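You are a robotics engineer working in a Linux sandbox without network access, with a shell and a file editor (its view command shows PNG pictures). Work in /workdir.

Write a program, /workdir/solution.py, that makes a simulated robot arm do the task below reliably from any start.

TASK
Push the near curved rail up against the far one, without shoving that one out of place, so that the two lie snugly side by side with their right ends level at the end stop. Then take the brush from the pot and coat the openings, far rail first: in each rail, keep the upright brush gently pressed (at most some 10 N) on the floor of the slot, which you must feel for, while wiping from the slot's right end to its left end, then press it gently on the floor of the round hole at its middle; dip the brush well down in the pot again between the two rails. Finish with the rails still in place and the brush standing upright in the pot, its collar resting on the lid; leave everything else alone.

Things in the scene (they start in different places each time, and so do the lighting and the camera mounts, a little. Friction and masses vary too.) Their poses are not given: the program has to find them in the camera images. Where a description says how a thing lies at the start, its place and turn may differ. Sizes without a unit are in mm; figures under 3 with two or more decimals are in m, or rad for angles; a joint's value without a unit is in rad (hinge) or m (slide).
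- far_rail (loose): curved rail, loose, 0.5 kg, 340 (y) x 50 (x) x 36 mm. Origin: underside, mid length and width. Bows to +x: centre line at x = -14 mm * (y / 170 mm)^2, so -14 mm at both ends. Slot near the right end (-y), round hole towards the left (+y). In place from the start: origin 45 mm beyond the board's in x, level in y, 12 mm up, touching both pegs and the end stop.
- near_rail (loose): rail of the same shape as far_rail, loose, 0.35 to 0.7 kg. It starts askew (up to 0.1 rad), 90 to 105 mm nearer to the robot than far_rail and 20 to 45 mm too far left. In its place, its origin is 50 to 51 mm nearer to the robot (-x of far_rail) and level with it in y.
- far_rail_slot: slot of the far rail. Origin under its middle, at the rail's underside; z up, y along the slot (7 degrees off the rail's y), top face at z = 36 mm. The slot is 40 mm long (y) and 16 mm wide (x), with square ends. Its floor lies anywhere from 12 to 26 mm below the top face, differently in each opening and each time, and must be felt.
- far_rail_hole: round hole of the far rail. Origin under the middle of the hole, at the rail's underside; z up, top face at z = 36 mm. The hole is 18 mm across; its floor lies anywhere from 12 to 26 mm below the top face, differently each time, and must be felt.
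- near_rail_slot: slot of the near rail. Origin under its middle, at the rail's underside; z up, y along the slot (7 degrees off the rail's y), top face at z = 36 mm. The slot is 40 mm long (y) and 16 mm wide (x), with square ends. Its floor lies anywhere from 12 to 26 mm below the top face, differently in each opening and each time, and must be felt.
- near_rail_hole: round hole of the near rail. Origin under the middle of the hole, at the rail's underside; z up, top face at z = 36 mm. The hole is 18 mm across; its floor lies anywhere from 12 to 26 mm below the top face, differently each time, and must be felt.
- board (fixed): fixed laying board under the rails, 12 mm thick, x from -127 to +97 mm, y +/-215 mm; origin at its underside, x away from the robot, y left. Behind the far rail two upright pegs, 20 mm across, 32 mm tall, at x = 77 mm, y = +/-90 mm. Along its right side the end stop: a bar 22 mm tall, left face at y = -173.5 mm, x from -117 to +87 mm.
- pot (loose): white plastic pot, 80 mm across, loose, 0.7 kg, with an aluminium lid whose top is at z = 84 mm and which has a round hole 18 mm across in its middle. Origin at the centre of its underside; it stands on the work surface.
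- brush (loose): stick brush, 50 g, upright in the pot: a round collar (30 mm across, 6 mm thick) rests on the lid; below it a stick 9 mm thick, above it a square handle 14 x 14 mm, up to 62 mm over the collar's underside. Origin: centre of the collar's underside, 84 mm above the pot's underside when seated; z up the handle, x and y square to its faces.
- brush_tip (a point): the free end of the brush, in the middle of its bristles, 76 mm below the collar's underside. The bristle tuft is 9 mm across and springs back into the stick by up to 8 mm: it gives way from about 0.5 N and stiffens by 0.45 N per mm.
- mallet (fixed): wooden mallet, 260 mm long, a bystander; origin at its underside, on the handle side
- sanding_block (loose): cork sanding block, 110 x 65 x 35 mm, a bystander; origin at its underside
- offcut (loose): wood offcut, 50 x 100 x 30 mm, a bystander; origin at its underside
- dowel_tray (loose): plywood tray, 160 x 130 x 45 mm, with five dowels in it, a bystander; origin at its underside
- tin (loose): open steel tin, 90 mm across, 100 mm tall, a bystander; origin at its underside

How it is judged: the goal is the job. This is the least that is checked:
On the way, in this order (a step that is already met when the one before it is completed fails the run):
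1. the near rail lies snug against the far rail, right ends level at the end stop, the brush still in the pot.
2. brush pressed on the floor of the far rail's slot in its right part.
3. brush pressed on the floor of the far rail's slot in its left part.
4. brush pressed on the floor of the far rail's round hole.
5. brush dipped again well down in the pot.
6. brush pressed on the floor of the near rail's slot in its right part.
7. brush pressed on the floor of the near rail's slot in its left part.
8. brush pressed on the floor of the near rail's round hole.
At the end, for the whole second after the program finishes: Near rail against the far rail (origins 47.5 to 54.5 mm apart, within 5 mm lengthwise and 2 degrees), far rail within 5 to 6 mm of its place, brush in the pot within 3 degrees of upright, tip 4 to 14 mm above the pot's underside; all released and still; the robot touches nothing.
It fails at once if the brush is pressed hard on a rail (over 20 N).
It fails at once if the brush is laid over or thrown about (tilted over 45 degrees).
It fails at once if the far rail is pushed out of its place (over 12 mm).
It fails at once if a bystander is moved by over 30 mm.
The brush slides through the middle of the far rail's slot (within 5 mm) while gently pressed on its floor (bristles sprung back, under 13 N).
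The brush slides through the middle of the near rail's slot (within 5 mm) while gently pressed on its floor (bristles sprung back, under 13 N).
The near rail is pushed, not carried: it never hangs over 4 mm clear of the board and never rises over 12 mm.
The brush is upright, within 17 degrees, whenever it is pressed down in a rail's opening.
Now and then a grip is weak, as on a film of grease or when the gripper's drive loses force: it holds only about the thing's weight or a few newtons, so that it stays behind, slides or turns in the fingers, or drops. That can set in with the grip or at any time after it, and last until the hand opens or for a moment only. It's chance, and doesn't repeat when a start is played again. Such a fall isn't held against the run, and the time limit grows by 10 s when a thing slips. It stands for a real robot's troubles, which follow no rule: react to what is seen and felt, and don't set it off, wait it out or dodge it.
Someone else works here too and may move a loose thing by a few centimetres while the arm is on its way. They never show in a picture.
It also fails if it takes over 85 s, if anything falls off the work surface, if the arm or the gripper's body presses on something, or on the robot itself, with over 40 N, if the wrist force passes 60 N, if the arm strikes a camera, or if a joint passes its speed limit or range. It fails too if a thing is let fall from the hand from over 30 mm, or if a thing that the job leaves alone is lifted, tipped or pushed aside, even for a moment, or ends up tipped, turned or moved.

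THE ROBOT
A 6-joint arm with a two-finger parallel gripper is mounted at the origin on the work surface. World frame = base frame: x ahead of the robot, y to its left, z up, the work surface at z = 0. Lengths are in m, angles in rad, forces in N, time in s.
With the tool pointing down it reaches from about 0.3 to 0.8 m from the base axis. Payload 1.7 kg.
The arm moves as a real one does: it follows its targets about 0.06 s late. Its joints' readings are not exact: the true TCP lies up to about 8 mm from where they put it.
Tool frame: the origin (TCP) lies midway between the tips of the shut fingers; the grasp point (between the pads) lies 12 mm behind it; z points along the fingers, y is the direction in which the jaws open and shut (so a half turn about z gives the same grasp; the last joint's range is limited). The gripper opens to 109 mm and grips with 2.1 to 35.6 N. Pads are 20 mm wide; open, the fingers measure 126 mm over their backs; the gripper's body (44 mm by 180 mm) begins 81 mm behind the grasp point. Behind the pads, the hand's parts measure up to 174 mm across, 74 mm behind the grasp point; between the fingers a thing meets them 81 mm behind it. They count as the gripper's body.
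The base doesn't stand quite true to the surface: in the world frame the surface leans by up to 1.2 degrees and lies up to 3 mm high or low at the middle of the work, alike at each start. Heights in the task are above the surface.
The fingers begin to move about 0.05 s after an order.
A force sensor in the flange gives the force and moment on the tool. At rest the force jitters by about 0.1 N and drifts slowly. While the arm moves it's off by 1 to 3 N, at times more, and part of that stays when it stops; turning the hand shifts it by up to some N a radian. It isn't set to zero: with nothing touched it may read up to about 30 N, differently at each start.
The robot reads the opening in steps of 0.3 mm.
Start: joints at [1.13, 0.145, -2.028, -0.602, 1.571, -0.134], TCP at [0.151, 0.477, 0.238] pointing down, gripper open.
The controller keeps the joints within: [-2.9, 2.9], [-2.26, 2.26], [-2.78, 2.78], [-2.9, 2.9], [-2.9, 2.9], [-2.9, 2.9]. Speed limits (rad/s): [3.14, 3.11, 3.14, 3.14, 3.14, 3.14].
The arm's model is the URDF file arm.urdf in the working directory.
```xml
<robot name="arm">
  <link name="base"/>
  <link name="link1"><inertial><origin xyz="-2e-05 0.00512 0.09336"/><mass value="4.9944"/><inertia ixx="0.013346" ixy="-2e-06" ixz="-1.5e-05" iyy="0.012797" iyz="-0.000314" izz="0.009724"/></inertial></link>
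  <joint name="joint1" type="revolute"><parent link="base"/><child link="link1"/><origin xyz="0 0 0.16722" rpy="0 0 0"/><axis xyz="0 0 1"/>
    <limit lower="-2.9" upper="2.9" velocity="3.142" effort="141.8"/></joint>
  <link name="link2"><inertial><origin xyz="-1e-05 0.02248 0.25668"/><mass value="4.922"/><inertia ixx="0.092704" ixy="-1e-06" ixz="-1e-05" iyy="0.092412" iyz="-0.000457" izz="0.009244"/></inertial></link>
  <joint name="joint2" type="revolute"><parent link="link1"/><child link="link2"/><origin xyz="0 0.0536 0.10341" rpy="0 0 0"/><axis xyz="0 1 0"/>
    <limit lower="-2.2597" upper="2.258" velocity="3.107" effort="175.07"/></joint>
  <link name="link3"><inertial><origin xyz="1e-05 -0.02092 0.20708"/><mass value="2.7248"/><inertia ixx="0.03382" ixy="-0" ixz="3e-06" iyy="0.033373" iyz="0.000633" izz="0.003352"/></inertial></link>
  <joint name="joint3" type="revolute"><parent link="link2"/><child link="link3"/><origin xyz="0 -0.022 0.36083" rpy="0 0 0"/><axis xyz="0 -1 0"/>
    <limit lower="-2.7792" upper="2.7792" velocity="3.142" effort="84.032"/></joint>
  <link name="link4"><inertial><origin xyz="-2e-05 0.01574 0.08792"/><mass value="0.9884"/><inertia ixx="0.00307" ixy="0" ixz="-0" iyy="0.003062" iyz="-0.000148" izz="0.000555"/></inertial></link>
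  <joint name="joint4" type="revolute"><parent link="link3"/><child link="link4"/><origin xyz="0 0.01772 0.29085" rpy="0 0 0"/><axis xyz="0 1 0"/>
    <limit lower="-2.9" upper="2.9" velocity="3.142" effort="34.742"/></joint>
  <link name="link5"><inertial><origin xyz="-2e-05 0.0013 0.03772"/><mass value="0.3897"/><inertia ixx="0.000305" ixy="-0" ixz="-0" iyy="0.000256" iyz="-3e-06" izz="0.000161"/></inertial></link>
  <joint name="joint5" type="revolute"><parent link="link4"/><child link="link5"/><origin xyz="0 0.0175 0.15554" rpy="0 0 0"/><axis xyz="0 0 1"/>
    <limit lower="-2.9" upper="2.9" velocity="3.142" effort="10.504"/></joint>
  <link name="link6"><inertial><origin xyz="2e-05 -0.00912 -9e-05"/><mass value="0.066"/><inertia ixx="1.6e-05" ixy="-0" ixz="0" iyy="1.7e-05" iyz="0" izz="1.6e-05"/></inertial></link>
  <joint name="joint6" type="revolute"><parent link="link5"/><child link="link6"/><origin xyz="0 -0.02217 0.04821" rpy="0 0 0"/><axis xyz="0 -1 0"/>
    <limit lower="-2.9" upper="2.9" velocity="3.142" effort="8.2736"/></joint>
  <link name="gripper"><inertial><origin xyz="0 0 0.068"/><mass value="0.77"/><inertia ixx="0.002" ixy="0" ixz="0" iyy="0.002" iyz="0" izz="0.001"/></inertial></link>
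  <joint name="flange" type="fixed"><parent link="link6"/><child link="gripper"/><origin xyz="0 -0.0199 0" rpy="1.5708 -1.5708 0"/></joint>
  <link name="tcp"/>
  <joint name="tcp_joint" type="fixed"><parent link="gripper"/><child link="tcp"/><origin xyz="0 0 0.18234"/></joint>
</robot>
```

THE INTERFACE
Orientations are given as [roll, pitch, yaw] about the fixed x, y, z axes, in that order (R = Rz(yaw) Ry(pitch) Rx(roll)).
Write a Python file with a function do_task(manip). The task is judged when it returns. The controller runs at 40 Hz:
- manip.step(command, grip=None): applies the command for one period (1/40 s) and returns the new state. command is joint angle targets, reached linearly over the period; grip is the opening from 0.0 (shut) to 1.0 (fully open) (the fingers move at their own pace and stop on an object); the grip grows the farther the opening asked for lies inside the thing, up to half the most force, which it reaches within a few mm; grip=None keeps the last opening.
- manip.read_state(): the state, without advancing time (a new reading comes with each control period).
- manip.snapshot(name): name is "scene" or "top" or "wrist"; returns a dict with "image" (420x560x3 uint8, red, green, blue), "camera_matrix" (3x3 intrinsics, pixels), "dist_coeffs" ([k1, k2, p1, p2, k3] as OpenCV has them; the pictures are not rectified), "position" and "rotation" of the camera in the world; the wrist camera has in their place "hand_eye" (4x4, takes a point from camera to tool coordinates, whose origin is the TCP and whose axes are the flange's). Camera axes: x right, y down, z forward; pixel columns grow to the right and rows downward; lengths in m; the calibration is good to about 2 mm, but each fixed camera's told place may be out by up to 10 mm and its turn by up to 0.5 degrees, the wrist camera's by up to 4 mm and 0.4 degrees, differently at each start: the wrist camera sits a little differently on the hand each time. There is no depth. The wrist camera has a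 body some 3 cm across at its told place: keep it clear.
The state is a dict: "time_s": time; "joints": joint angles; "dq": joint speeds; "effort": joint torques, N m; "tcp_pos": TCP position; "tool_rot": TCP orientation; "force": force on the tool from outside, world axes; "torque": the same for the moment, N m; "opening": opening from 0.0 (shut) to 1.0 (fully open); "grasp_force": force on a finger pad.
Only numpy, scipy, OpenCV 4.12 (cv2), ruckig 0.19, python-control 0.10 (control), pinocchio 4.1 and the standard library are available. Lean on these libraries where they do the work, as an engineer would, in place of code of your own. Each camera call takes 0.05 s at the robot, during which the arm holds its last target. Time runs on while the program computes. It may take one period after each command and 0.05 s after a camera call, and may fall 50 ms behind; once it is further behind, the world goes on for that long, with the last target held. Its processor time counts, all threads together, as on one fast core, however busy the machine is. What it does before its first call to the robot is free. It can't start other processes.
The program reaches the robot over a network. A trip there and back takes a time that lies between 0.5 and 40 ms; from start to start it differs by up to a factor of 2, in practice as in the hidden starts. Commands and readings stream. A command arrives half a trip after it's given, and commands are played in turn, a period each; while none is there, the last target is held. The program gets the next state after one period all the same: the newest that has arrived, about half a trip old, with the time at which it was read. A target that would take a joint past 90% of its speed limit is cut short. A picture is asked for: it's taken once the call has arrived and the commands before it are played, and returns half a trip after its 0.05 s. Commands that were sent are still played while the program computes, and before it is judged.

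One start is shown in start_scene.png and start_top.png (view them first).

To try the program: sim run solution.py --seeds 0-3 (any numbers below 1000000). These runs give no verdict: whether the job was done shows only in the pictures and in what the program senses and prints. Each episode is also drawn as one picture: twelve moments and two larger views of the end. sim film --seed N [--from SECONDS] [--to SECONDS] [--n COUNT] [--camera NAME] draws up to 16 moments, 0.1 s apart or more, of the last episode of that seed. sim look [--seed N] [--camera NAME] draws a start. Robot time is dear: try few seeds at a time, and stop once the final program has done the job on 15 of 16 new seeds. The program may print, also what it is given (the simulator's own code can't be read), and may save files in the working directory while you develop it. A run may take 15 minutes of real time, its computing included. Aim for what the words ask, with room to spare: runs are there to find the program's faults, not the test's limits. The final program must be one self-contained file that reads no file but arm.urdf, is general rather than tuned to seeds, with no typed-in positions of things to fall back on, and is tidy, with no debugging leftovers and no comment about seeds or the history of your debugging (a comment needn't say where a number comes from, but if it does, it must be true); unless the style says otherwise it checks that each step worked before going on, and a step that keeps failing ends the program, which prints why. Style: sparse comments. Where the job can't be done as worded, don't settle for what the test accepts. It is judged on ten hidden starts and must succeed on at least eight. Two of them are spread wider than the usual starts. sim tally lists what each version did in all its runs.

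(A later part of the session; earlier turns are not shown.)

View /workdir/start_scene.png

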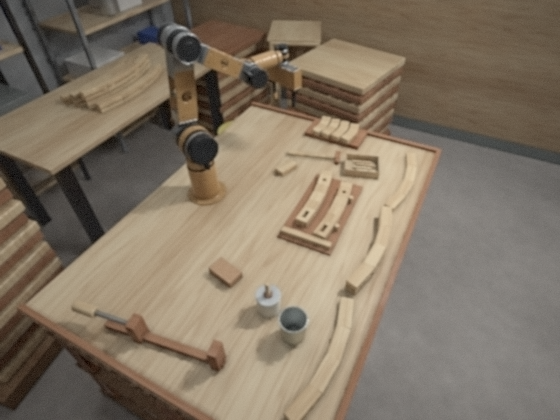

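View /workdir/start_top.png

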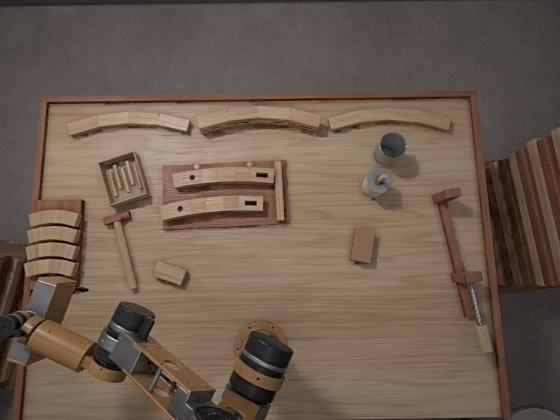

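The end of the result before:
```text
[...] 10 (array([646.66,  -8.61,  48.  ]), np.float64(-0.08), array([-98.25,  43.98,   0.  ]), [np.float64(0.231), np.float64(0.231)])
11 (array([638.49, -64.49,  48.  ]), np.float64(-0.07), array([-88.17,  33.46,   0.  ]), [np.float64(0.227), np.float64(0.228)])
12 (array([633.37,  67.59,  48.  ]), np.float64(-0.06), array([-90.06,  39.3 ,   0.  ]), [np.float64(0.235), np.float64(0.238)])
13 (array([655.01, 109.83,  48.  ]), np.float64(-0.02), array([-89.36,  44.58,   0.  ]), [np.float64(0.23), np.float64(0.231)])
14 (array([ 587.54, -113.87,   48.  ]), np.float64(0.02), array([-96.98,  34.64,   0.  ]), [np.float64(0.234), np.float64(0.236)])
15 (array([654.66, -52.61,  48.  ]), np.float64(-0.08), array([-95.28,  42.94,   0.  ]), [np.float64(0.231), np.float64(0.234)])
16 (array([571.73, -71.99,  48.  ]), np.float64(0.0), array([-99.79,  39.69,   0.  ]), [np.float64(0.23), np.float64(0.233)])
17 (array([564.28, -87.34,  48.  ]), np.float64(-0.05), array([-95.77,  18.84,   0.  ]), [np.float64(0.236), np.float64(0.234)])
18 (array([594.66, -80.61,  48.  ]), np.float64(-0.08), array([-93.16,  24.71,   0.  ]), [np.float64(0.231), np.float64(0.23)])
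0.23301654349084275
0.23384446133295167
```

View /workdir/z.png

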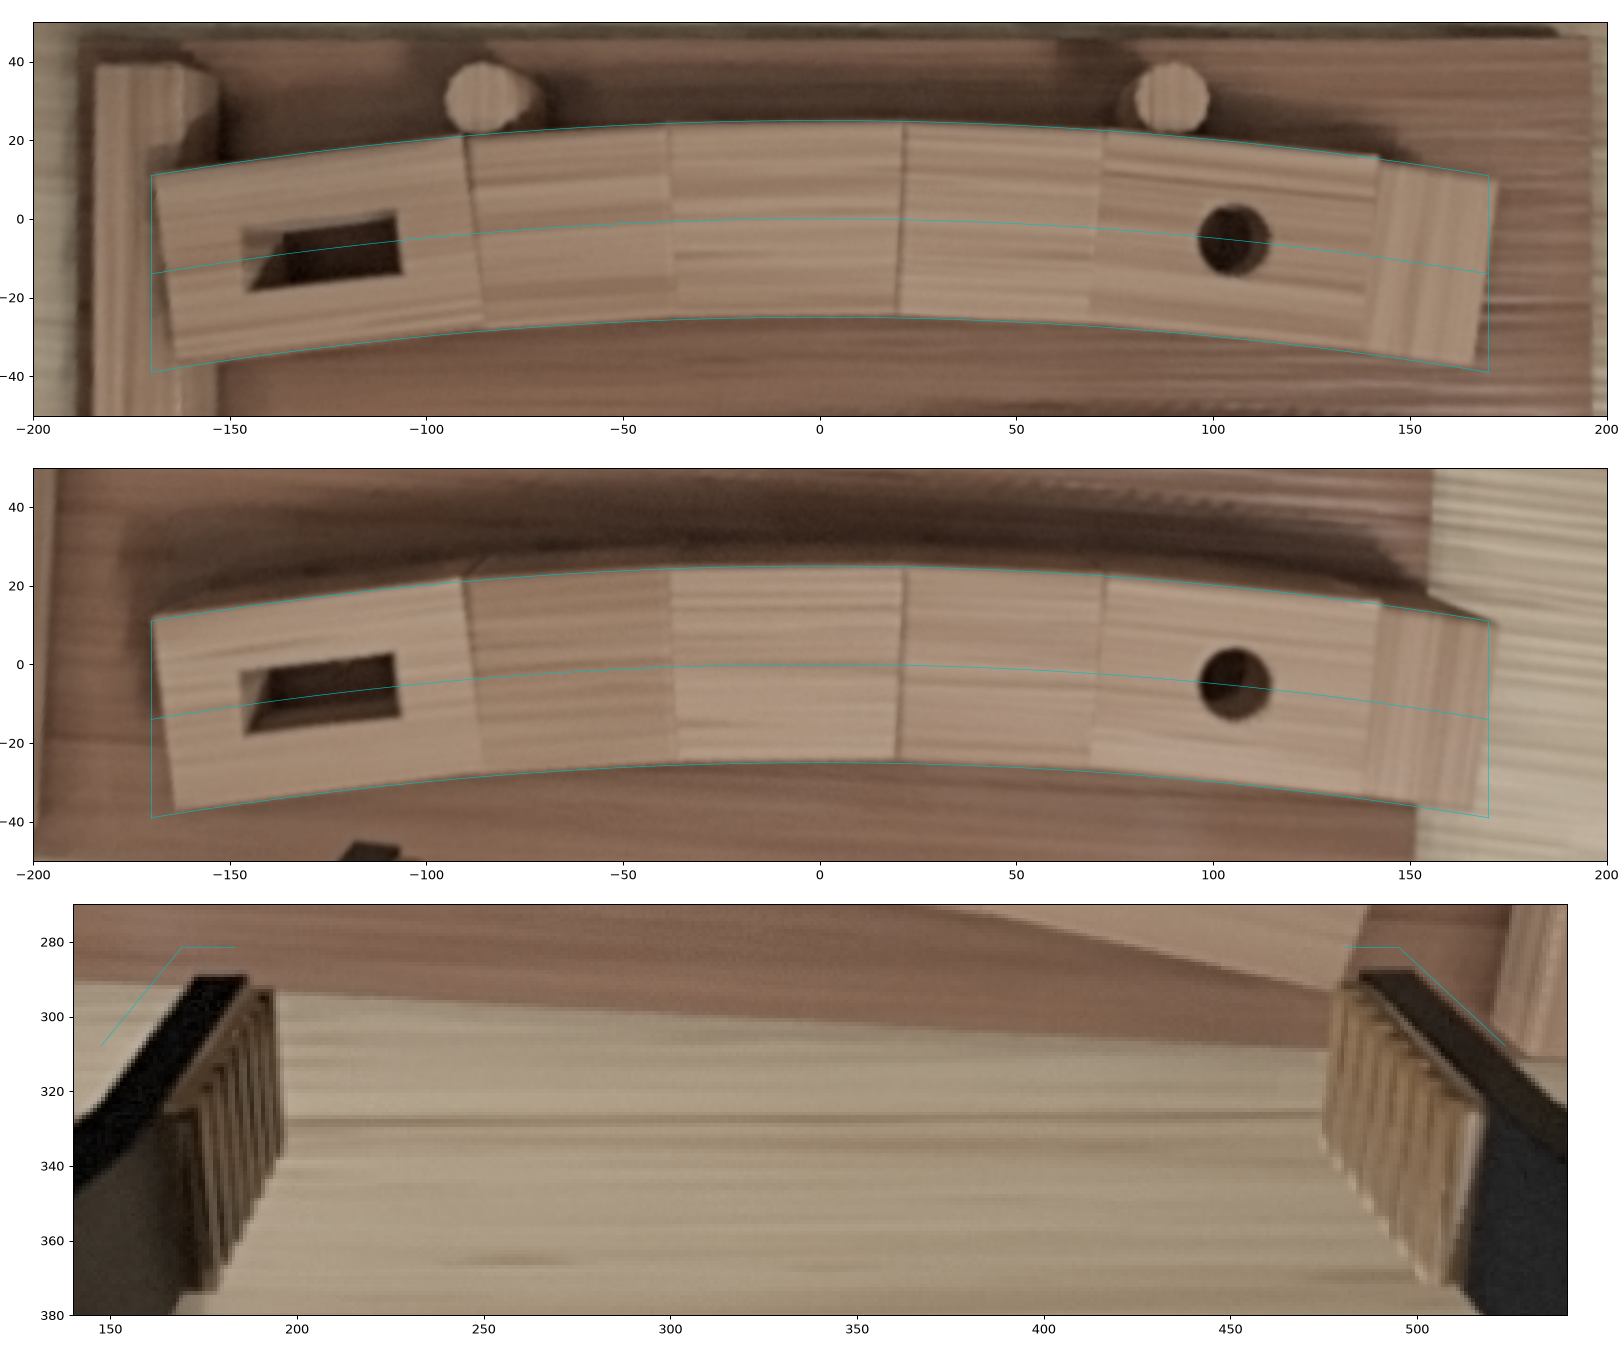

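```bash
cd /workdir; cat > trk.py <<'E'
import pickle,sys,numpy as np,glob,os,pinocchio as pin
import matplotlib; matplotlib.use('Agg'); import matplotlib.pyplot as plt
f=sys.argv[1] if sys.argv[1]!='-' else max(glob.glob('logs/*.pk'),key=os.path.getmtime)
st,sn=pickle.load(open(f,'rb'))
M=pin.buildModelFromUrdf("arm.urdf");D=M.createData();Fi=M.getFrameId("tcp")
def fk(q): pin.framesForwardKinematics(M,D,q);return D.oMf[Fi].translation.copy()
t=np.array([s['time_s'] for s in st]);C=np.array([fk(s['cmd']) for s in st])*1e3;P=np.array([s['tcp_pos'] for s in st])*1e3
Q=np.array([s['joints'] for s in st]);QC=np.array([s['cmd'] for s in st]);F=np.array([s['force'] for s in st])
k=np.arange(len(t));lag=min(np.arange(1,6,.1),key=lambda l:sum(np.abs(np.interp(k-l,k,C[:,i])-P[:,i]).mean() for i in range(3)));print('lag',lag)
E=P-np.array([np.interp(k-lag,k,C[:,i]) for i in range(3)]).T;EQ=Q-np.array([np.interp(k-lag,k,QC[:,i]) for i in range(6)]).T
m=(t>=float(sys.argv[2]))&(t<=float(sys.argv[3]))
fig,a=plt.subplots(6,1,figsize=(18,14),sharex=True)
a[0].plot(t[m],E[m]);a[0].set_ylim(-4,4);a[1].plot(t[m],EQ[m]*1e3);a[1].set_ylim(-6,6);a[2].plot(t[m],P[m,:2]-P[m][0,:2]);a[3].plot(t[m],P[m,2]);a[4].plot(t[m],F[m]-np.median(F[m],0))
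a[5].plot(t[m],np.array([[s['grasp_force'],min(40,s['opening']*109)] for s in st])[m])
for x,n in zip(a,['tcp err','joint err','xy','z','F','grip']):x.grid();x.set_ylabel(n)
plt.tight_layout();plt.savefig('pl.png',dpi=85)
E
python trk.py - 0 30
```

View /workdir/pl.png

```text
lag 2.4000000000000012
```

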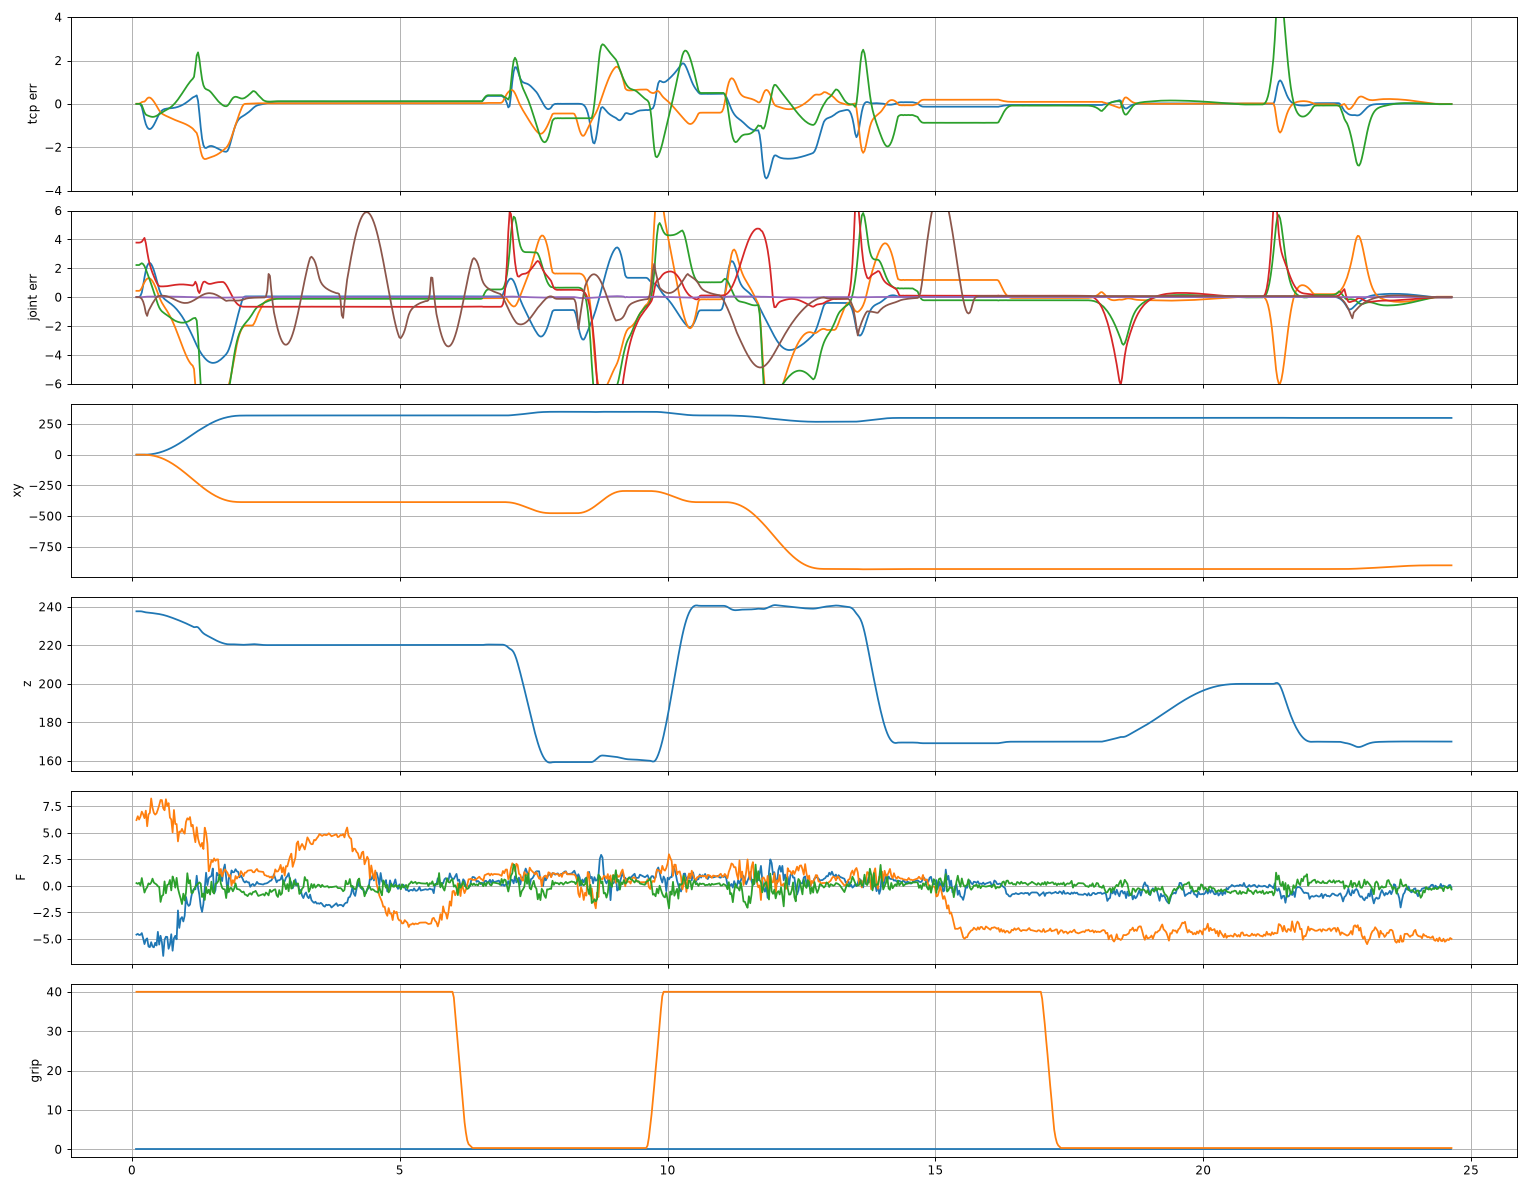

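```bash
cd /workdir; cat > idf.py <<'E'
import pickle,sys,numpy as np,glob,os,pinocchio as pin
import matplotlib; matplotlib.use('Agg'); import matplotlib.pyplot as plt
np.set_printoptions(precision=3,suppress=True,linewidth=150)
f=sys.argv[1] if sys.argv[1]!='-' else max(glob.glob('logs/*.pk'),key=os.path.getmtime)
st,sn=pickle.load(open(f,'rb'))
M=pin.buildModelFromUrdf("arm.urdf");D=M.createData()
g=lambda k:np.array([s[k] for s in st])
t,Q,QC,V,T=g('time_s'),g('joints'),g('cmd'),g('dq'),g('effort')
k=np.arange(len(t));A=np.gradient(V,axis=0)*40
G=np.array([pin.rnea(M,D,q,v,a).copy() for q,v,a in zip(Q,V,A)]);R=T-G
fig,a=plt.subplots(6,2,figsize=(18,14),width_ratios=[3,1])
from scipy.signal import lfilter
for j in range(6):
    best=None
    for lag in np.arange(0,4,.1):
      for al in (0,.2,.35,.5,.6):
        c=np.interp(k-lag,k,QC[:,j]);c=lfilter([1-al],[1,-al],c-c[0])+c[0];e=c-Q[:,j]
        X=np.c_[e,np.cumsum(e)/40,np.gradient(c)*40-V[:,j],V[:,j],A[:,j],np.ones(len(t))]
        X=np.diff(X,axis=0)[:,:-1];y=np.diff(R[:,j]);w=np.linalg.lstsq(X,y,rcond=None)[0];r=np.std(y-X@w)
        if best is None or r<best[0]:best=(r,lag,al,w,np.std(y))
    print(j,best)
    a[j,0].plot(t,R[:,j]);a[j,0].plot(t,np.tanh(V[:,j]/.02));a[j,1].plot(V[:,j],R[:,j],'.',ms=2);a[j,0].grid();a[j,1].grid();a[j,1].set_xlim(-.4,.4)
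plt.tight_layout();plt.savefig('pl.png',dpi=85)
E
python idf.py -
```

View /workdir/pl.png

```text
0 (np.float64(0.18718450677733944), np.float64(0.8), 0.6, array([1678.591, 5563.394,   64.52 ,   -8.783,   -0.32 ]), np.float64(0.37618402294288417))
1 (np.float64(0.3765577167308903), np.float64(0.7000000000000001), 0.6, array([2118.667, 2209.808,  126.059,   -0.276,   -0.267]), np.float64(0.9045330249308461))
2 (np.float64(0.19636656081628823), np.float64(0.8), 0.6, array([1095.726, 1287.111,   42.75 ,   -1.347,   -0.229]), np.float64(0.3996890675413751))
3 (np.float64(0.06921488781784656), np.float64(0.6000000000000001), 0.6, array([416.245, 931.462,   7.943,  -0.862,   0.016]), np.float64(0.16105257802297998))
4 (np.float64(0.012267396566419871), np.float64(3.9000000000000004), 0, array([ -512.539,   833.479, -2800.728, -2800.967,    -0.013]), np.float64(0.012443179158488596))
5 (np.float64(0.020716690894421345), np.float64(1.3), 0.5, array([312.98 , 604.453,   2.027,   0.614,   0.009]), np.float64(0.05880667937235543))
```

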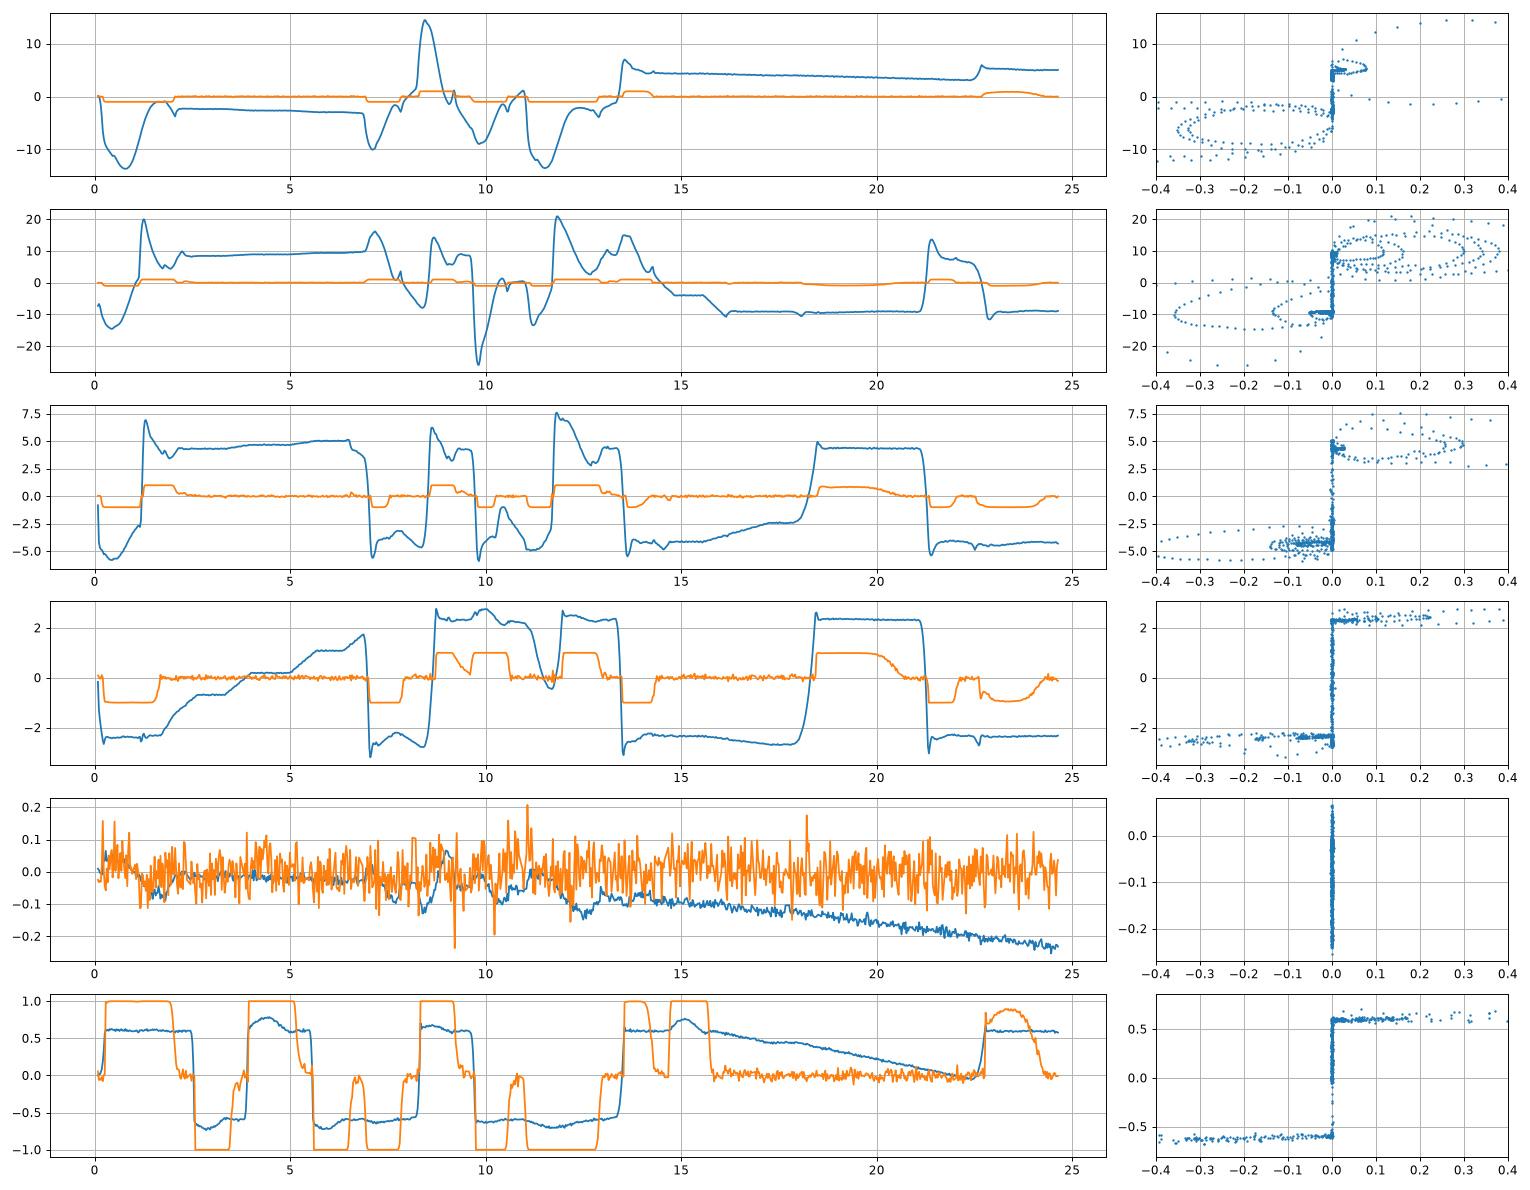

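```bash
cd /workdir; cat > solution.py <<'E'
"""Lay the near rail against the far one, then coat both rails' openings with the brush."""
import functools
import itertools

import cv2
import numpy as np
import pinocchio as pin
from ruckig import InputParameter, Ruckig, Trajectory

cv2.setNumThreads(1)

MM = 1e-3
DT = 1 / 40
UP = np.array([0.0, 0.0, 1.0])

RAIL_TOP = 48 * MM
RAIL_PITCH = 50.5 * MM
SLOT_AT = np.array([-8.5, -130.0, 0.0]) * MM
HOLE_AT = np.array([-5.5, 105.0, 0.0]) * MM
SLOT_TURN = np.radians(-7)
LID_TOP = 84 * MM
COLLAR = 6 * MM
HANDLE_TOP = 62 * MM
STICK = 76 * MM
JAW_SPAN = 109 * MM
FINGER_HALF_WIDTH = 11 * MM
FINGER_THICKNESS = 8.5 * MM

# Joint friction over servo stiffness (rad), and the time the servos' integrators take to absorb it.
FRICTION_LAG = np.array([2.5, 3.6, 3.3, 4.6, 0.0, 1.5]) * 1e-3
FRICTION_FADE = 0.4


class Failure(Exception):
    pass


def rz(angle):
    return pin.rpy.rpyToMatrix(0.0, 0.0, float(angle))


def at_height(point, z):
    return np.array([point[0], point[1], z])


# ---------------------------------------------------------------- pictures

@functools.cache
def undistortion(matrix, coeffs):
    told = np.reshape(matrix, (3, 3))
    wider = told + [[0, 0, 30], [0, 0, 20], [0, 0, 0]]
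    return wider, cv2.initUndistortRectifyMap(told, np.array(coeffs), None, wider, (620, 460), cv2.CV_16SC2)


class View:
    """An undistorted picture and the pose of the camera that took it."""

    def __init__(self, shot, pose):
        self.K, maps = undistortion(tuple(np.ravel(shot["camera_matrix"])), tuple(np.ravel(shot["dist_coeffs"])))
        self.image = cv2.remap(shot["image"], *maps, cv2.INTER_LINEAR, borderMode=cv2.BORDER_REPLICATE)
        self.pose = pose

    def project(self, points):
        h = (points - self.pose.translation) @ (self.pose.rotation @ self.K.T)
        return h[..., :2] / h[..., 2:]

    def slide(self, point, z):
        """The point at height z on the line of sight through the given one."""
        eye = self.pose.translation
        return eye + (point - eye) * (z - eye[2]) / (point[2] - eye[2])

    def sample(self, pixels):
        return cv2.remap(self.image, pixels.astype(np.float32), None, cv2.INTER_LINEAR,
                         borderMode=cv2.BORDER_REPLICATE).astype(np.float32)

    def plan(self, centre, half_x, half_y, step):
        """A level grid of points round the centre, and the colours seen there."""
        x, y = np.meshgrid(np.arange(-half_x, half_x, step), np.arange(-half_y, half_y, step), indexing="ij")
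        grid = centre + np.dstack([x, y, 0 * x])
        return grid, self.sample(self.project(grid))


def light(colours):
    return np.log(colours[..., 1] + 8)


def warmth(colours):
    return np.log((colours[..., 0] + 8) / (colours[..., 2] + 8))


def darker_inside(outside, inside):
    return np.tanh(3 * (outside[..., 1] - inside[..., 1]) / (outside[..., 1] + 30))


def black_inside(outside, inside):
    return np.tanh(3 * (outside[..., 0] - inside[..., 0]) / (outside[..., 0] + 30)) * (inside[..., 0] < 90)


def greyer_inside(outside, inside):
    return np.tanh(4 * (warmth(outside) - warmth(inside)))


def warmer_inside(outside, inside):
    return -greyer_inside(outside, inside)


def any_step(outside, inside):
    return np.tanh(6 * np.abs(outside - inside).sum(-1) / (outside + inside + 20).sum(-1))


def ellipse_mask(half_x, half_y, step, thickness=-1):
    rows, cols = round(half_x / step), round(half_y / step)
    mask = np.zeros((2 * rows + 1, 2 * cols + 1), np.uint8)
    return cv2.ellipse(mask, (cols, rows), (cols, rows), 0, 0, 360, 1, thickness)


def mean_under(image, mask):
    return cv2.filter2D(image, -1, mask.astype(np.float32) / mask.sum())


def peaks(score, grid, least, count):
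    rows, cols = np.nonzero((score >= cv2.dilate(score, np.ones((15, 15)))) & (score > least))
    order = np.argsort(-score[rows, cols])[:count]
    return [(score[r, c], grid[r, c]) for r, c in zip(rows[order], cols[order])]


def circle(radius, count=40):
    angles = np.linspace(0, 2 * np.pi, count, endpoint=False)
    normals = np.c_[np.cos(angles), np.sin(angles), 0 * angles]
    return radius * normals, normals


def rectangle(half_x, half_y, yaw=0.0):
    points, normals = [], []
    for turn, (out, along) in enumerate([(half_x, half_y), (half_y, half_x)] * 2):
        run = np.linspace(-1, 1, round(along / MM)) * (along - MM)
        frame = rz(yaw + turn * np.pi / 2)
        points.append(np.c_[0 * run + out, run, 0 * run] @ frame.T)
        normals.append(np.tile(frame[:, 0], (len(run), 1)))
    return np.vstack(points), np.vstack(normals)


def fit_outline(view, outline, place, start, reach, contrast, weights=None, cells=9, rounds=4):
    """Coarse-to-fine grid search for the parameters that lay an outline on the picture's edges.

    place(parameters, points) poses the outline once for each row of parameters.
    Returns the best parameters and the mean contrast across the outline, at most 1.
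    """
    points, normals = outline
    best, reach = np.array(start, float), np.array(reach, float)
    for _ in range(rounds):
        axes = np.meshgrid(*[np.linspace(-r, r, cells) for r in reach])
        trials = best + np.stack(axes, -1).reshape(-1, len(best))
        pixels = view.project(place(trials, points))
        across = view.project(place(trials, points + 0.2 * MM * normals)) - pixels
        across /= np.hypot(across[..., :1], across[..., 1:])
        spacing = np.abs(pixels[0] - pixels[1]).mean() + np.abs(pixels[0] - pixels[cells]).mean()
        across *= max(1.0, 0.8 * spacing)
        scores = np.average(contrast(view.sample(pixels + across), view.sample(pixels - across)), 1, weights)
        best = trials[scores.argmax()]
        reach, cells = reach * 2 / (cells - 1), 5
    return best, scores.max()


def shifted(centre, *directions):
    return lambda trials, points: centre + points + (trials @ np.array(directions))[:, None]


def level(centre):
    return shifted(centre, [1, 0, 0], [0, 1, 0])


# ---------------------------------------------------------------- finding things

def calibrate_on_fingers(shot):
    """The wrist camera's pose on the hand, shifted so that the open fingers' tips fall where they are seen."""
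    told = pin.SE3(np.array(shot["hand_eye"], float))
    back = JAW_SPAN / 2 + FINGER_THICKNESS
    edge = [([FINGER_HALF_WIDTH, side * (back - d), 0], [0, 0, 1])
            for side in (-1, 1) for d in np.linspace(0.5, 4.5, 10) * MM]
    edge += [([FINGER_HALF_WIDTH, side * back, -d], [1, side, 0])
             for side in (-1, 1) for d in np.linspace(1, 16, 10) * MM]
    outline = tuple(np.array(part, float) for part in zip(*edge))
    shift, quality = fit_outline(View(shot, told), outline, shifted(0, *told.rotation.T), [0, 0, 0], [6 * MM] * 3,
                                 black_inside, cells=13, rounds=5)
    return pin.SE3(told.rotation, told.translation - told.rotation @ shift), quality


class Rail:
    """A rail's pose at its top face, from the middles of its two openings."""

    def __init__(self, slot, hole):
        self.slot, self.hole = slot, hole
        seen, own = hole - slot, HOLE_AT - SLOT_AT
        self.scale = np.linalg.norm(seen) / np.linalg.norm(own)
        self.yaw = np.arctan2(-seen[0], seen[1]) - np.arctan2(-own[0], own[1])
        self.origin = (slot + hole - rz(self.yaw) @ (HOLE_AT + SLOT_AT)) / 2

    def point(self, x, y, z=0.0):
        return self.origin + rz(self.yaw) @ [x, y, z]

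    def local(self, point):
        return rz(-self.yaw) @ (point - self.origin)


def spot_rails(view, centre, half_x, half_y):
    """Rough (far, near) rails: two pairs of dark openings, each ringed by bright wood."""
    step = 2 * MM
    grid, colours = view.plan(centre, half_x, half_y, step)
    image = cv2.GaussianBlur(light(colours), (3, 3), 0)

    def openings(ring, core):
        score = cv2.erode(image, ellipse_mask(*ring, step, 1)) - mean_under(image, ellipse_mask(*core, step))
        return peaks(score, grid, 0.15, 10)

    slots = openings((17 * MM, 30 * MM), (4 * MM, 12 * MM))
    holes = openings((16 * MM, 16 * MM), (4 * MM, 4 * MM))
    rails = [(a + b, Rail(slot, hole)) for (a, slot), (b, hole) in itertools.product(slots, holes)]
    rails = [(score, rail) for score, rail in rails if abs(rail.scale - 1) < 0.07 and abs(rail.yaw) < 0.7]
    pairs = [(a + b, far, near) for (a, far), (b, near) in itertools.permutations(rails, 2)
             if all(-0.2 < gap[0] < -0.035 and abs(gap[1]) < 0.12
                    for gap in (near.slot - far.slot, near.hole - far.hole))]
    return max(pairs, key=lambda pair: pair[0])[1:] if pairs else None


def slot_outline(rail):
    return rectangle(8 * MM, 20 * MM, rail.yaw + SLOT_TURN)


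def fit_opening(view, centre, outline):
    points, normals = outline
    # The rim on the camera's side hides its wall and is sharp; a lit wall blurs the other side.
    sight = view.pose.translation - centre - points
    weights = np.clip(1 + 8 * (normals * sight).sum(1) / sight[:, 2], 0.3, 1)
    shift, quality = fit_outline(view, outline, level(centre), [0, 0], [7 * MM] * 2, darker_inside, weights, 15)
    return centre + [*shift, 0], quality


def measure_rails(view, centre):
    """Exact (far, near) rails; their height follows from the distance between slot and hole."""
    rails = spot_rails(view, centre, 0.16, 0.24)
    if rails is None:
        return None
    for _ in range(2):
        fits = [(fit_opening(view, rail.slot, slot_outline(rail)), fit_opening(view, rail.hole, circle(9 * MM)))
                for rail in rails]
        scale = np.mean([Rail(slot, hole).scale for (slot, _), (hole, _) in fits])
        eye = view.pose.translation[2]
        z = eye - (eye - rails[0].origin[2]) / scale
        rails = [Rail(view.slide(slot, z), view.slide(hole, z)) for (slot, _), (hole, _) in fits]
    print("rails", z, [round(q, 2) for pair in fits for _, q in pair], [r.scale for r in rails])  # DBG
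    return rails if min(quality for pair in fits for _, quality in pair) > 0.3 else None


def spot_pots(view, centre, half_x, half_y):
    """Rough places of the lid, likeliest first: a bright, colourless disc on warm wood, darker in the middle."""
    step = 2 * MM
    grid, colours = view.plan(centre, half_x, half_y, step)
    warm, bright = warmth(colours), light(colours)
    core, lid, around = (ellipse_mask(r * MM, r * MM, step, t) for r, t in ((6, -1), (28, 1), (56, 1)))
    greyness = mean_under(warm, around) - mean_under(warm, ellipse_mask(36 * MM, 36 * MM, step, 1))
    lightness = np.minimum(mean_under(bright, lid) - mean_under(bright, around), 0.1)
    middle = np.minimum(mean_under(bright, lid) - mean_under(bright, core), 0.3)
    return [point for _, point in peaks(greyness + 0.5 * lightness + 0.5 * middle, grid, 0.1, 3)]


def measure_lid(view, centre):
    """The middle of the lid's top; its height follows from its size."""
    for rough in spot_pots(view, centre, 0.14, 0.16):
        sight = (view.pose.translation - rough) / (view.pose.translation - rough)[2]
        place = shifted(rough, [1, 0, 0], [0, 1, 0], sight)
        shift, quality = fit_outline(view, circle(40 * MM, 60), place, [0, 0, 0], [10 * MM, 10 * MM, 16 * MM],
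                                     greyer_inside, rounds=5)
        lid = place(shift[None], np.zeros((1, 3)))[0, 0]
        print("lid", rough, lid, quality)  # DBG
        if quality > 0.3:
            return lid
    return None


def measure_handle(view, lid):
    """The middle of the collar's top and the yaw of the handle's faces, for a brush seated on the lid."""
    top = lid + COLLAR * UP
    shift, quality = fit_outline(view, circle(15 * MM), level(top), [0, 0], [7 * MM] * 2, warmer_inside)
    collar = top + [*shift, 0]
    end = collar + (HANDLE_TOP - COLLAR) * UP

    def place(trials, points):
        turned = (points[:, 0] + 1j * points[:, 1]) * np.exp(1j * trials[:, 2:]) + trials[:, :1] + 1j * trials[:, 1:2]
        return end + np.dstack([turned.real, turned.imag, 0 * turned.real])

    (_, _, yaw), q2 = fit_outline(view, rectangle(7 * MM, 7 * MM), place, [0, 0, 0], [2 * MM, 2 * MM, np.pi / 4],
                                  any_step, cells=13, rounds=3)
    print("handle", collar - lid, quality, yaw, q2)  # DBG
    return (collar, yaw) if quality > 0.3 else None


# ---------------------------------------------------------------- the arm

class Arm:
    """Moves the downward-pointing tool in x, y, z and yaw."""

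    def __init__(self, manip):
        self.model = pin.buildModelFromUrdf("arm.urdf")
        self.data = self.model.createData()
        self.tcp = self.model.getFrameId("tcp")
        self.manip = manip
        self.state = manip.read_state()
        self.q = np.array(self.state["joints"])
        self.pos, self.yaw = np.array(self.state["tcp_pos"]), self.state["tool_rot"][2]
        self.grip = 1.0
        self.heading, self.absorbed = np.zeros(6), np.zeros(6)
        self.forces = [np.array(self.state["force"])]
        self.bias = self.forces[0]
        self.hand_eye = None

    @staticmethod
    def attitude(yaw):
        return pin.rpy.rpyToMatrix(np.pi, 0.0, float(yaw))

    def solve(self, pos, yaw):
        q, rotation = self.q, self.attitude(yaw)
        for _ in range(8):
            pin.framesForwardKinematics(self.model, self.data, q)
            pose = self.data.oMf[self.tcp]
            error = np.r_[pos - pose.translation, pin.log3(rotation @ pose.rotation.T)]
            if np.abs(error).max() < 1e-6:
                return q
            jacobian = pin.computeFrameJacobian(self.model, self.data, q, self.tcp, pin.LOCAL_WORLD_ALIGNED)
            q = q + np.linalg.solve(jacobian, error)
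        raise Failure("a target is out of the arm's reach")

    def step(self, pos, yaw):
        q = self.solve(pos, yaw)
        # A joint that turns round sticks until its servo has wound up, so its target leads for a while.
        self.heading = np.clip(self.heading + (q - self.q) / 1.5e-4, -1, 1)
        self.absorbed += (self.heading - self.absorbed) * DT / FRICTION_FADE
        self.q, self.pos, self.yaw = q, np.array(pos), yaw
        self.state = self.manip.step(q + FRICTION_LAG * (self.heading - self.absorbed), self.grip)
        self.forces = self.forces[-5:] + [np.array(self.state["force"])]

    def wait(self, seconds):
        for _ in range(round(seconds / DT)):
            self.step(self.pos, self.yaw)

    def tare(self):
        self.bias = np.mean(self.forces, 0)

    def force(self):
        return np.mean(self.forces[-2:], 0) - self.bias

    def pose(self):
        return pin.SE3(pin.rpy.rpyToMatrix(np.array(self.state["tool_rot"])), np.array(self.state["tcp_pos"]))

    def path(self, pos, yaw, speed):
        """The poses, one per period, of a straight move from rest to rest."""
        start = np.r_[self.pos, self.yaw]
        change = np.r_[pos, yaw] - start
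        length = max(np.linalg.norm(change[:3]), 0.4 * abs(change[3]), 1e-6)
        request, trajectory = InputParameter(1), Trajectory(1)
        request.target_position = [length]
        request.max_velocity, request.max_acceleration, request.max_jerk = [speed], [1.6], [12.0]
        Ruckig(1).calculate(request, trajectory)
        for time in np.arange(DT, trajectory.duration + DT, DT):
            pose = start + change * trajectory.at_time(min(time, trajectory.duration))[0][0] / length
            yield pose[:3], pose[3]

    def move(self, pos, yaw=None, speed=0.55, limit=None):
        """Move in a straight line. False if stopped by a force over the limit, acting against the move."""
        direction = (pos - self.pos) / max(np.linalg.norm(pos - self.pos), 1e-9)
        for pose in self.path(pos, self.yaw if yaw is None else yaw, speed):
            self.step(*pose)
            if limit and -self.force() @ direction > limit:
                self.step(self.pos + direction * min(0.0, (self.state["tcp_pos"] - self.pos) @ direction), self.yaw)
                return False
        return True

    def rise(self, z):
        if self.pos[2] < z:
            self.move(at_height(self.pos, z))

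    def look(self):
        self.wait(0.2)
        shot = self.manip.snapshot("wrist")
        self.state = self.manip.read_state()
        return View(shot, self.pose() * self.hand_eye)

    def look_from_top(self):
        shot = self.manip.snapshot("top")
        return View(shot, pin.SE3(pin.rpy.rpyToMatrix(np.array(shot["rotation"])), np.array(shot["position"])))
E
cat > t4.py <<'E'
from solution import *
import pickle,time
np.set_printoptions(precision=4,suppress=True)
st,sn=pickle.load(open('logs/216739181.pk','rb'))
for i in (1,2,3,8,9,10):
    t=time.time();he,q=calibrate_on_fingers(sn[i]);print(i,(he.translation-sn[i]['hand_eye'][:3,3])*1e3,q,time.time()-t)
def wv(s): return View(s,pin.SE3(pin.rpy.rpyToMatrix(s['state']['tool_rot']),s['state']['tcp_pos'])*he)
for i in (1,2,4,7):
    t=time.time();r=measure_rails(wv(sn[i]),np.array([.51,.08,.048]));print(time.time()-t,r[0].origin,r[0].yaw,r[0].local(r[1].origin),r[1].yaw)
for i in (8,9,10):
    t=time.time();v=wv(sn[i]);l=measure_lid(v,np.array([.45,-.45,.084]));print(time.time()-t);measure_handle(v,l);print(time.time()-t)
P=pin.SE3(pin.rpy.rpyToMatrix(sn[0]['rotation']),sn[0]['position'])
for k in range(0,19):
    s=dict(sn[0],image=cv2.imread(f'pics/look_{k}.png')[...,::-1].copy()) if k else sn[0]
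    v=View(s,P);print(k,[(v.project(p)-[30,20]).round() for p in spot_pots(v,np.array([.5,-.2,.084]),.3,.5)])
E
python t4.py
```

```text
1 [ 2.7028 -1.7503  0.5398] 0.8130003 0.48781847953796387
2 [ 2.67   -1.7503  0.6604] 0.8006315 0.025738239288330078
3 [ 2.7192 -1.7503  0.4795] 0.8719622 0.024364948272705078
8 [ 2.8339 -1.9378  0.0572] 0.79793847 0.02487039566040039
9 [ 2.752  -1.8128  0.3588] 0.85228336 0.02298593521118164
10 [ 2.7192 -1.7503  0.4795] 0.86690557 0.02212214469909668
rails 0.04613361311641956 [np.float64(0.76), np.float64(0.88), np.float64(0.86), np.float64(0.93)] [np.float64(0.9989413799956641), np.float64(1.0010586200043359)]
0.05128169059753418 [0.5557 0.0773 0.0461] -0.058501221488258356 [-0.097   0.0436  0.    ] -0.10827594778859222
rails 0.04632442474090642 [np.float64(0.79), np.float64(0.85), np.float64(0.85), np.float64(0.92)] [np.float64(0.9994430733339993), np.float64(1.0005569266660008)]
0.05002188682556152 [0.5546 0.0781 0.0463] -0.05842788456052789 [-0.097   0.0434  0.    ] -0.10880631590956094
rails 0.04620903408316984 [np.float64(0.77), np.float64(0.88), np.float64(0.86), np.float64(0.93)] [np.float64(0.9991721382024256), np.float64(1.0008278617975748)]
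0.047280311584472656 [0.5556 0.0774 0.0462] -0.05740117328597638 [-0.0969  0.0436  0.    ] -0.10827629002849562
rails 0.04657424440311514 [np.float64(0.75), np.float64(0.89), np.float64(0.87), np.float64(0.92)] [np.float64(0.9983803190384649), np.float64(1.001619680961535)]
0.03795003890991211 [0.5555 0.0776 0.0466] -0.05735855820579884 [-0.0969  0.0435  0.    ] -0.10801906466504624
lid [ 0.45  -0.446  0.084] [ 0.4501 -0.445   0.0875] 0.3872677
0.10777139663696289
handle [-0.0002 -0.0004  0.006 ] 0.5156344 0.5890486225480861 0.49714538
0.20564770698547363
lid [ 0.448 -0.446  0.084] [ 0.4502 -0.446   0.0865] 0.36240894
0.06157374382019043
handle [ 0.0007 -0.0002  0.006 ] 0.55562884 0.5235987755982987 0.38036552
0.14686322212219238
lid [ 0.448 -0.448  0.084] [ 0.4501 -0.4484  0.0873] 0.36955398
0.05968308448791504
handle [ 0.0007 -0.0009  0.006 ] 0.5702383 0.5890486225480861 0.52061516
0.08053159713745117
0 [array([402., 210.]), array([263., 213.]), array([282., 214.])]
1 [array([383., 227.]), array([417., 145.]), array([303., 192.])]
2 [array([243., 112.]), array([346., 246.]), array([272., 160.])]
3 [array([397., 229.]), array([345., 185.]), array([333., 194.])]
4 [array([365., 218.]), array([235., 198.]), array([351., 214.])]
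5 [array([364., 184.]), array([300., 195.]), array([278., 190.])]
6 [array([381., 189.]), array([275., 213.]), array([354., 118.])]
7 [array([385., 189.]), array([433., 149.]), array([304., 211.])]
8 [array([366., 218.]), array([301., 201.]), array([239., 175.])]
9 [array([344., 239.]), array([316., 203.]), array([333., 205.])]
10 [array([387., 194.]), array([285., 187.]), array([297., 164.])]
11 [array([406., 191.]), array([306., 189.]), array([488., 281.])]
12 [array([341., 214.]), array([470., 266.]), array([472., 280.])]
13 [array([378., 188.]), array([213., 148.]), array([213., 132.])]
14 [array([382., 173.]), array([416., 140.]), array([344., 206.])]
15 [array([366., 169.]), array([415., 143.]), array([431., 146.])]
16 [array([393., 243.]), array([421., 145.]), array([314., 206.])]
17 [array([373., 194.]), array([319., 212.]), array([423., 145.])]
18 [array([383., 219.]), array([312., 203.]), array([319., 176.])]
```

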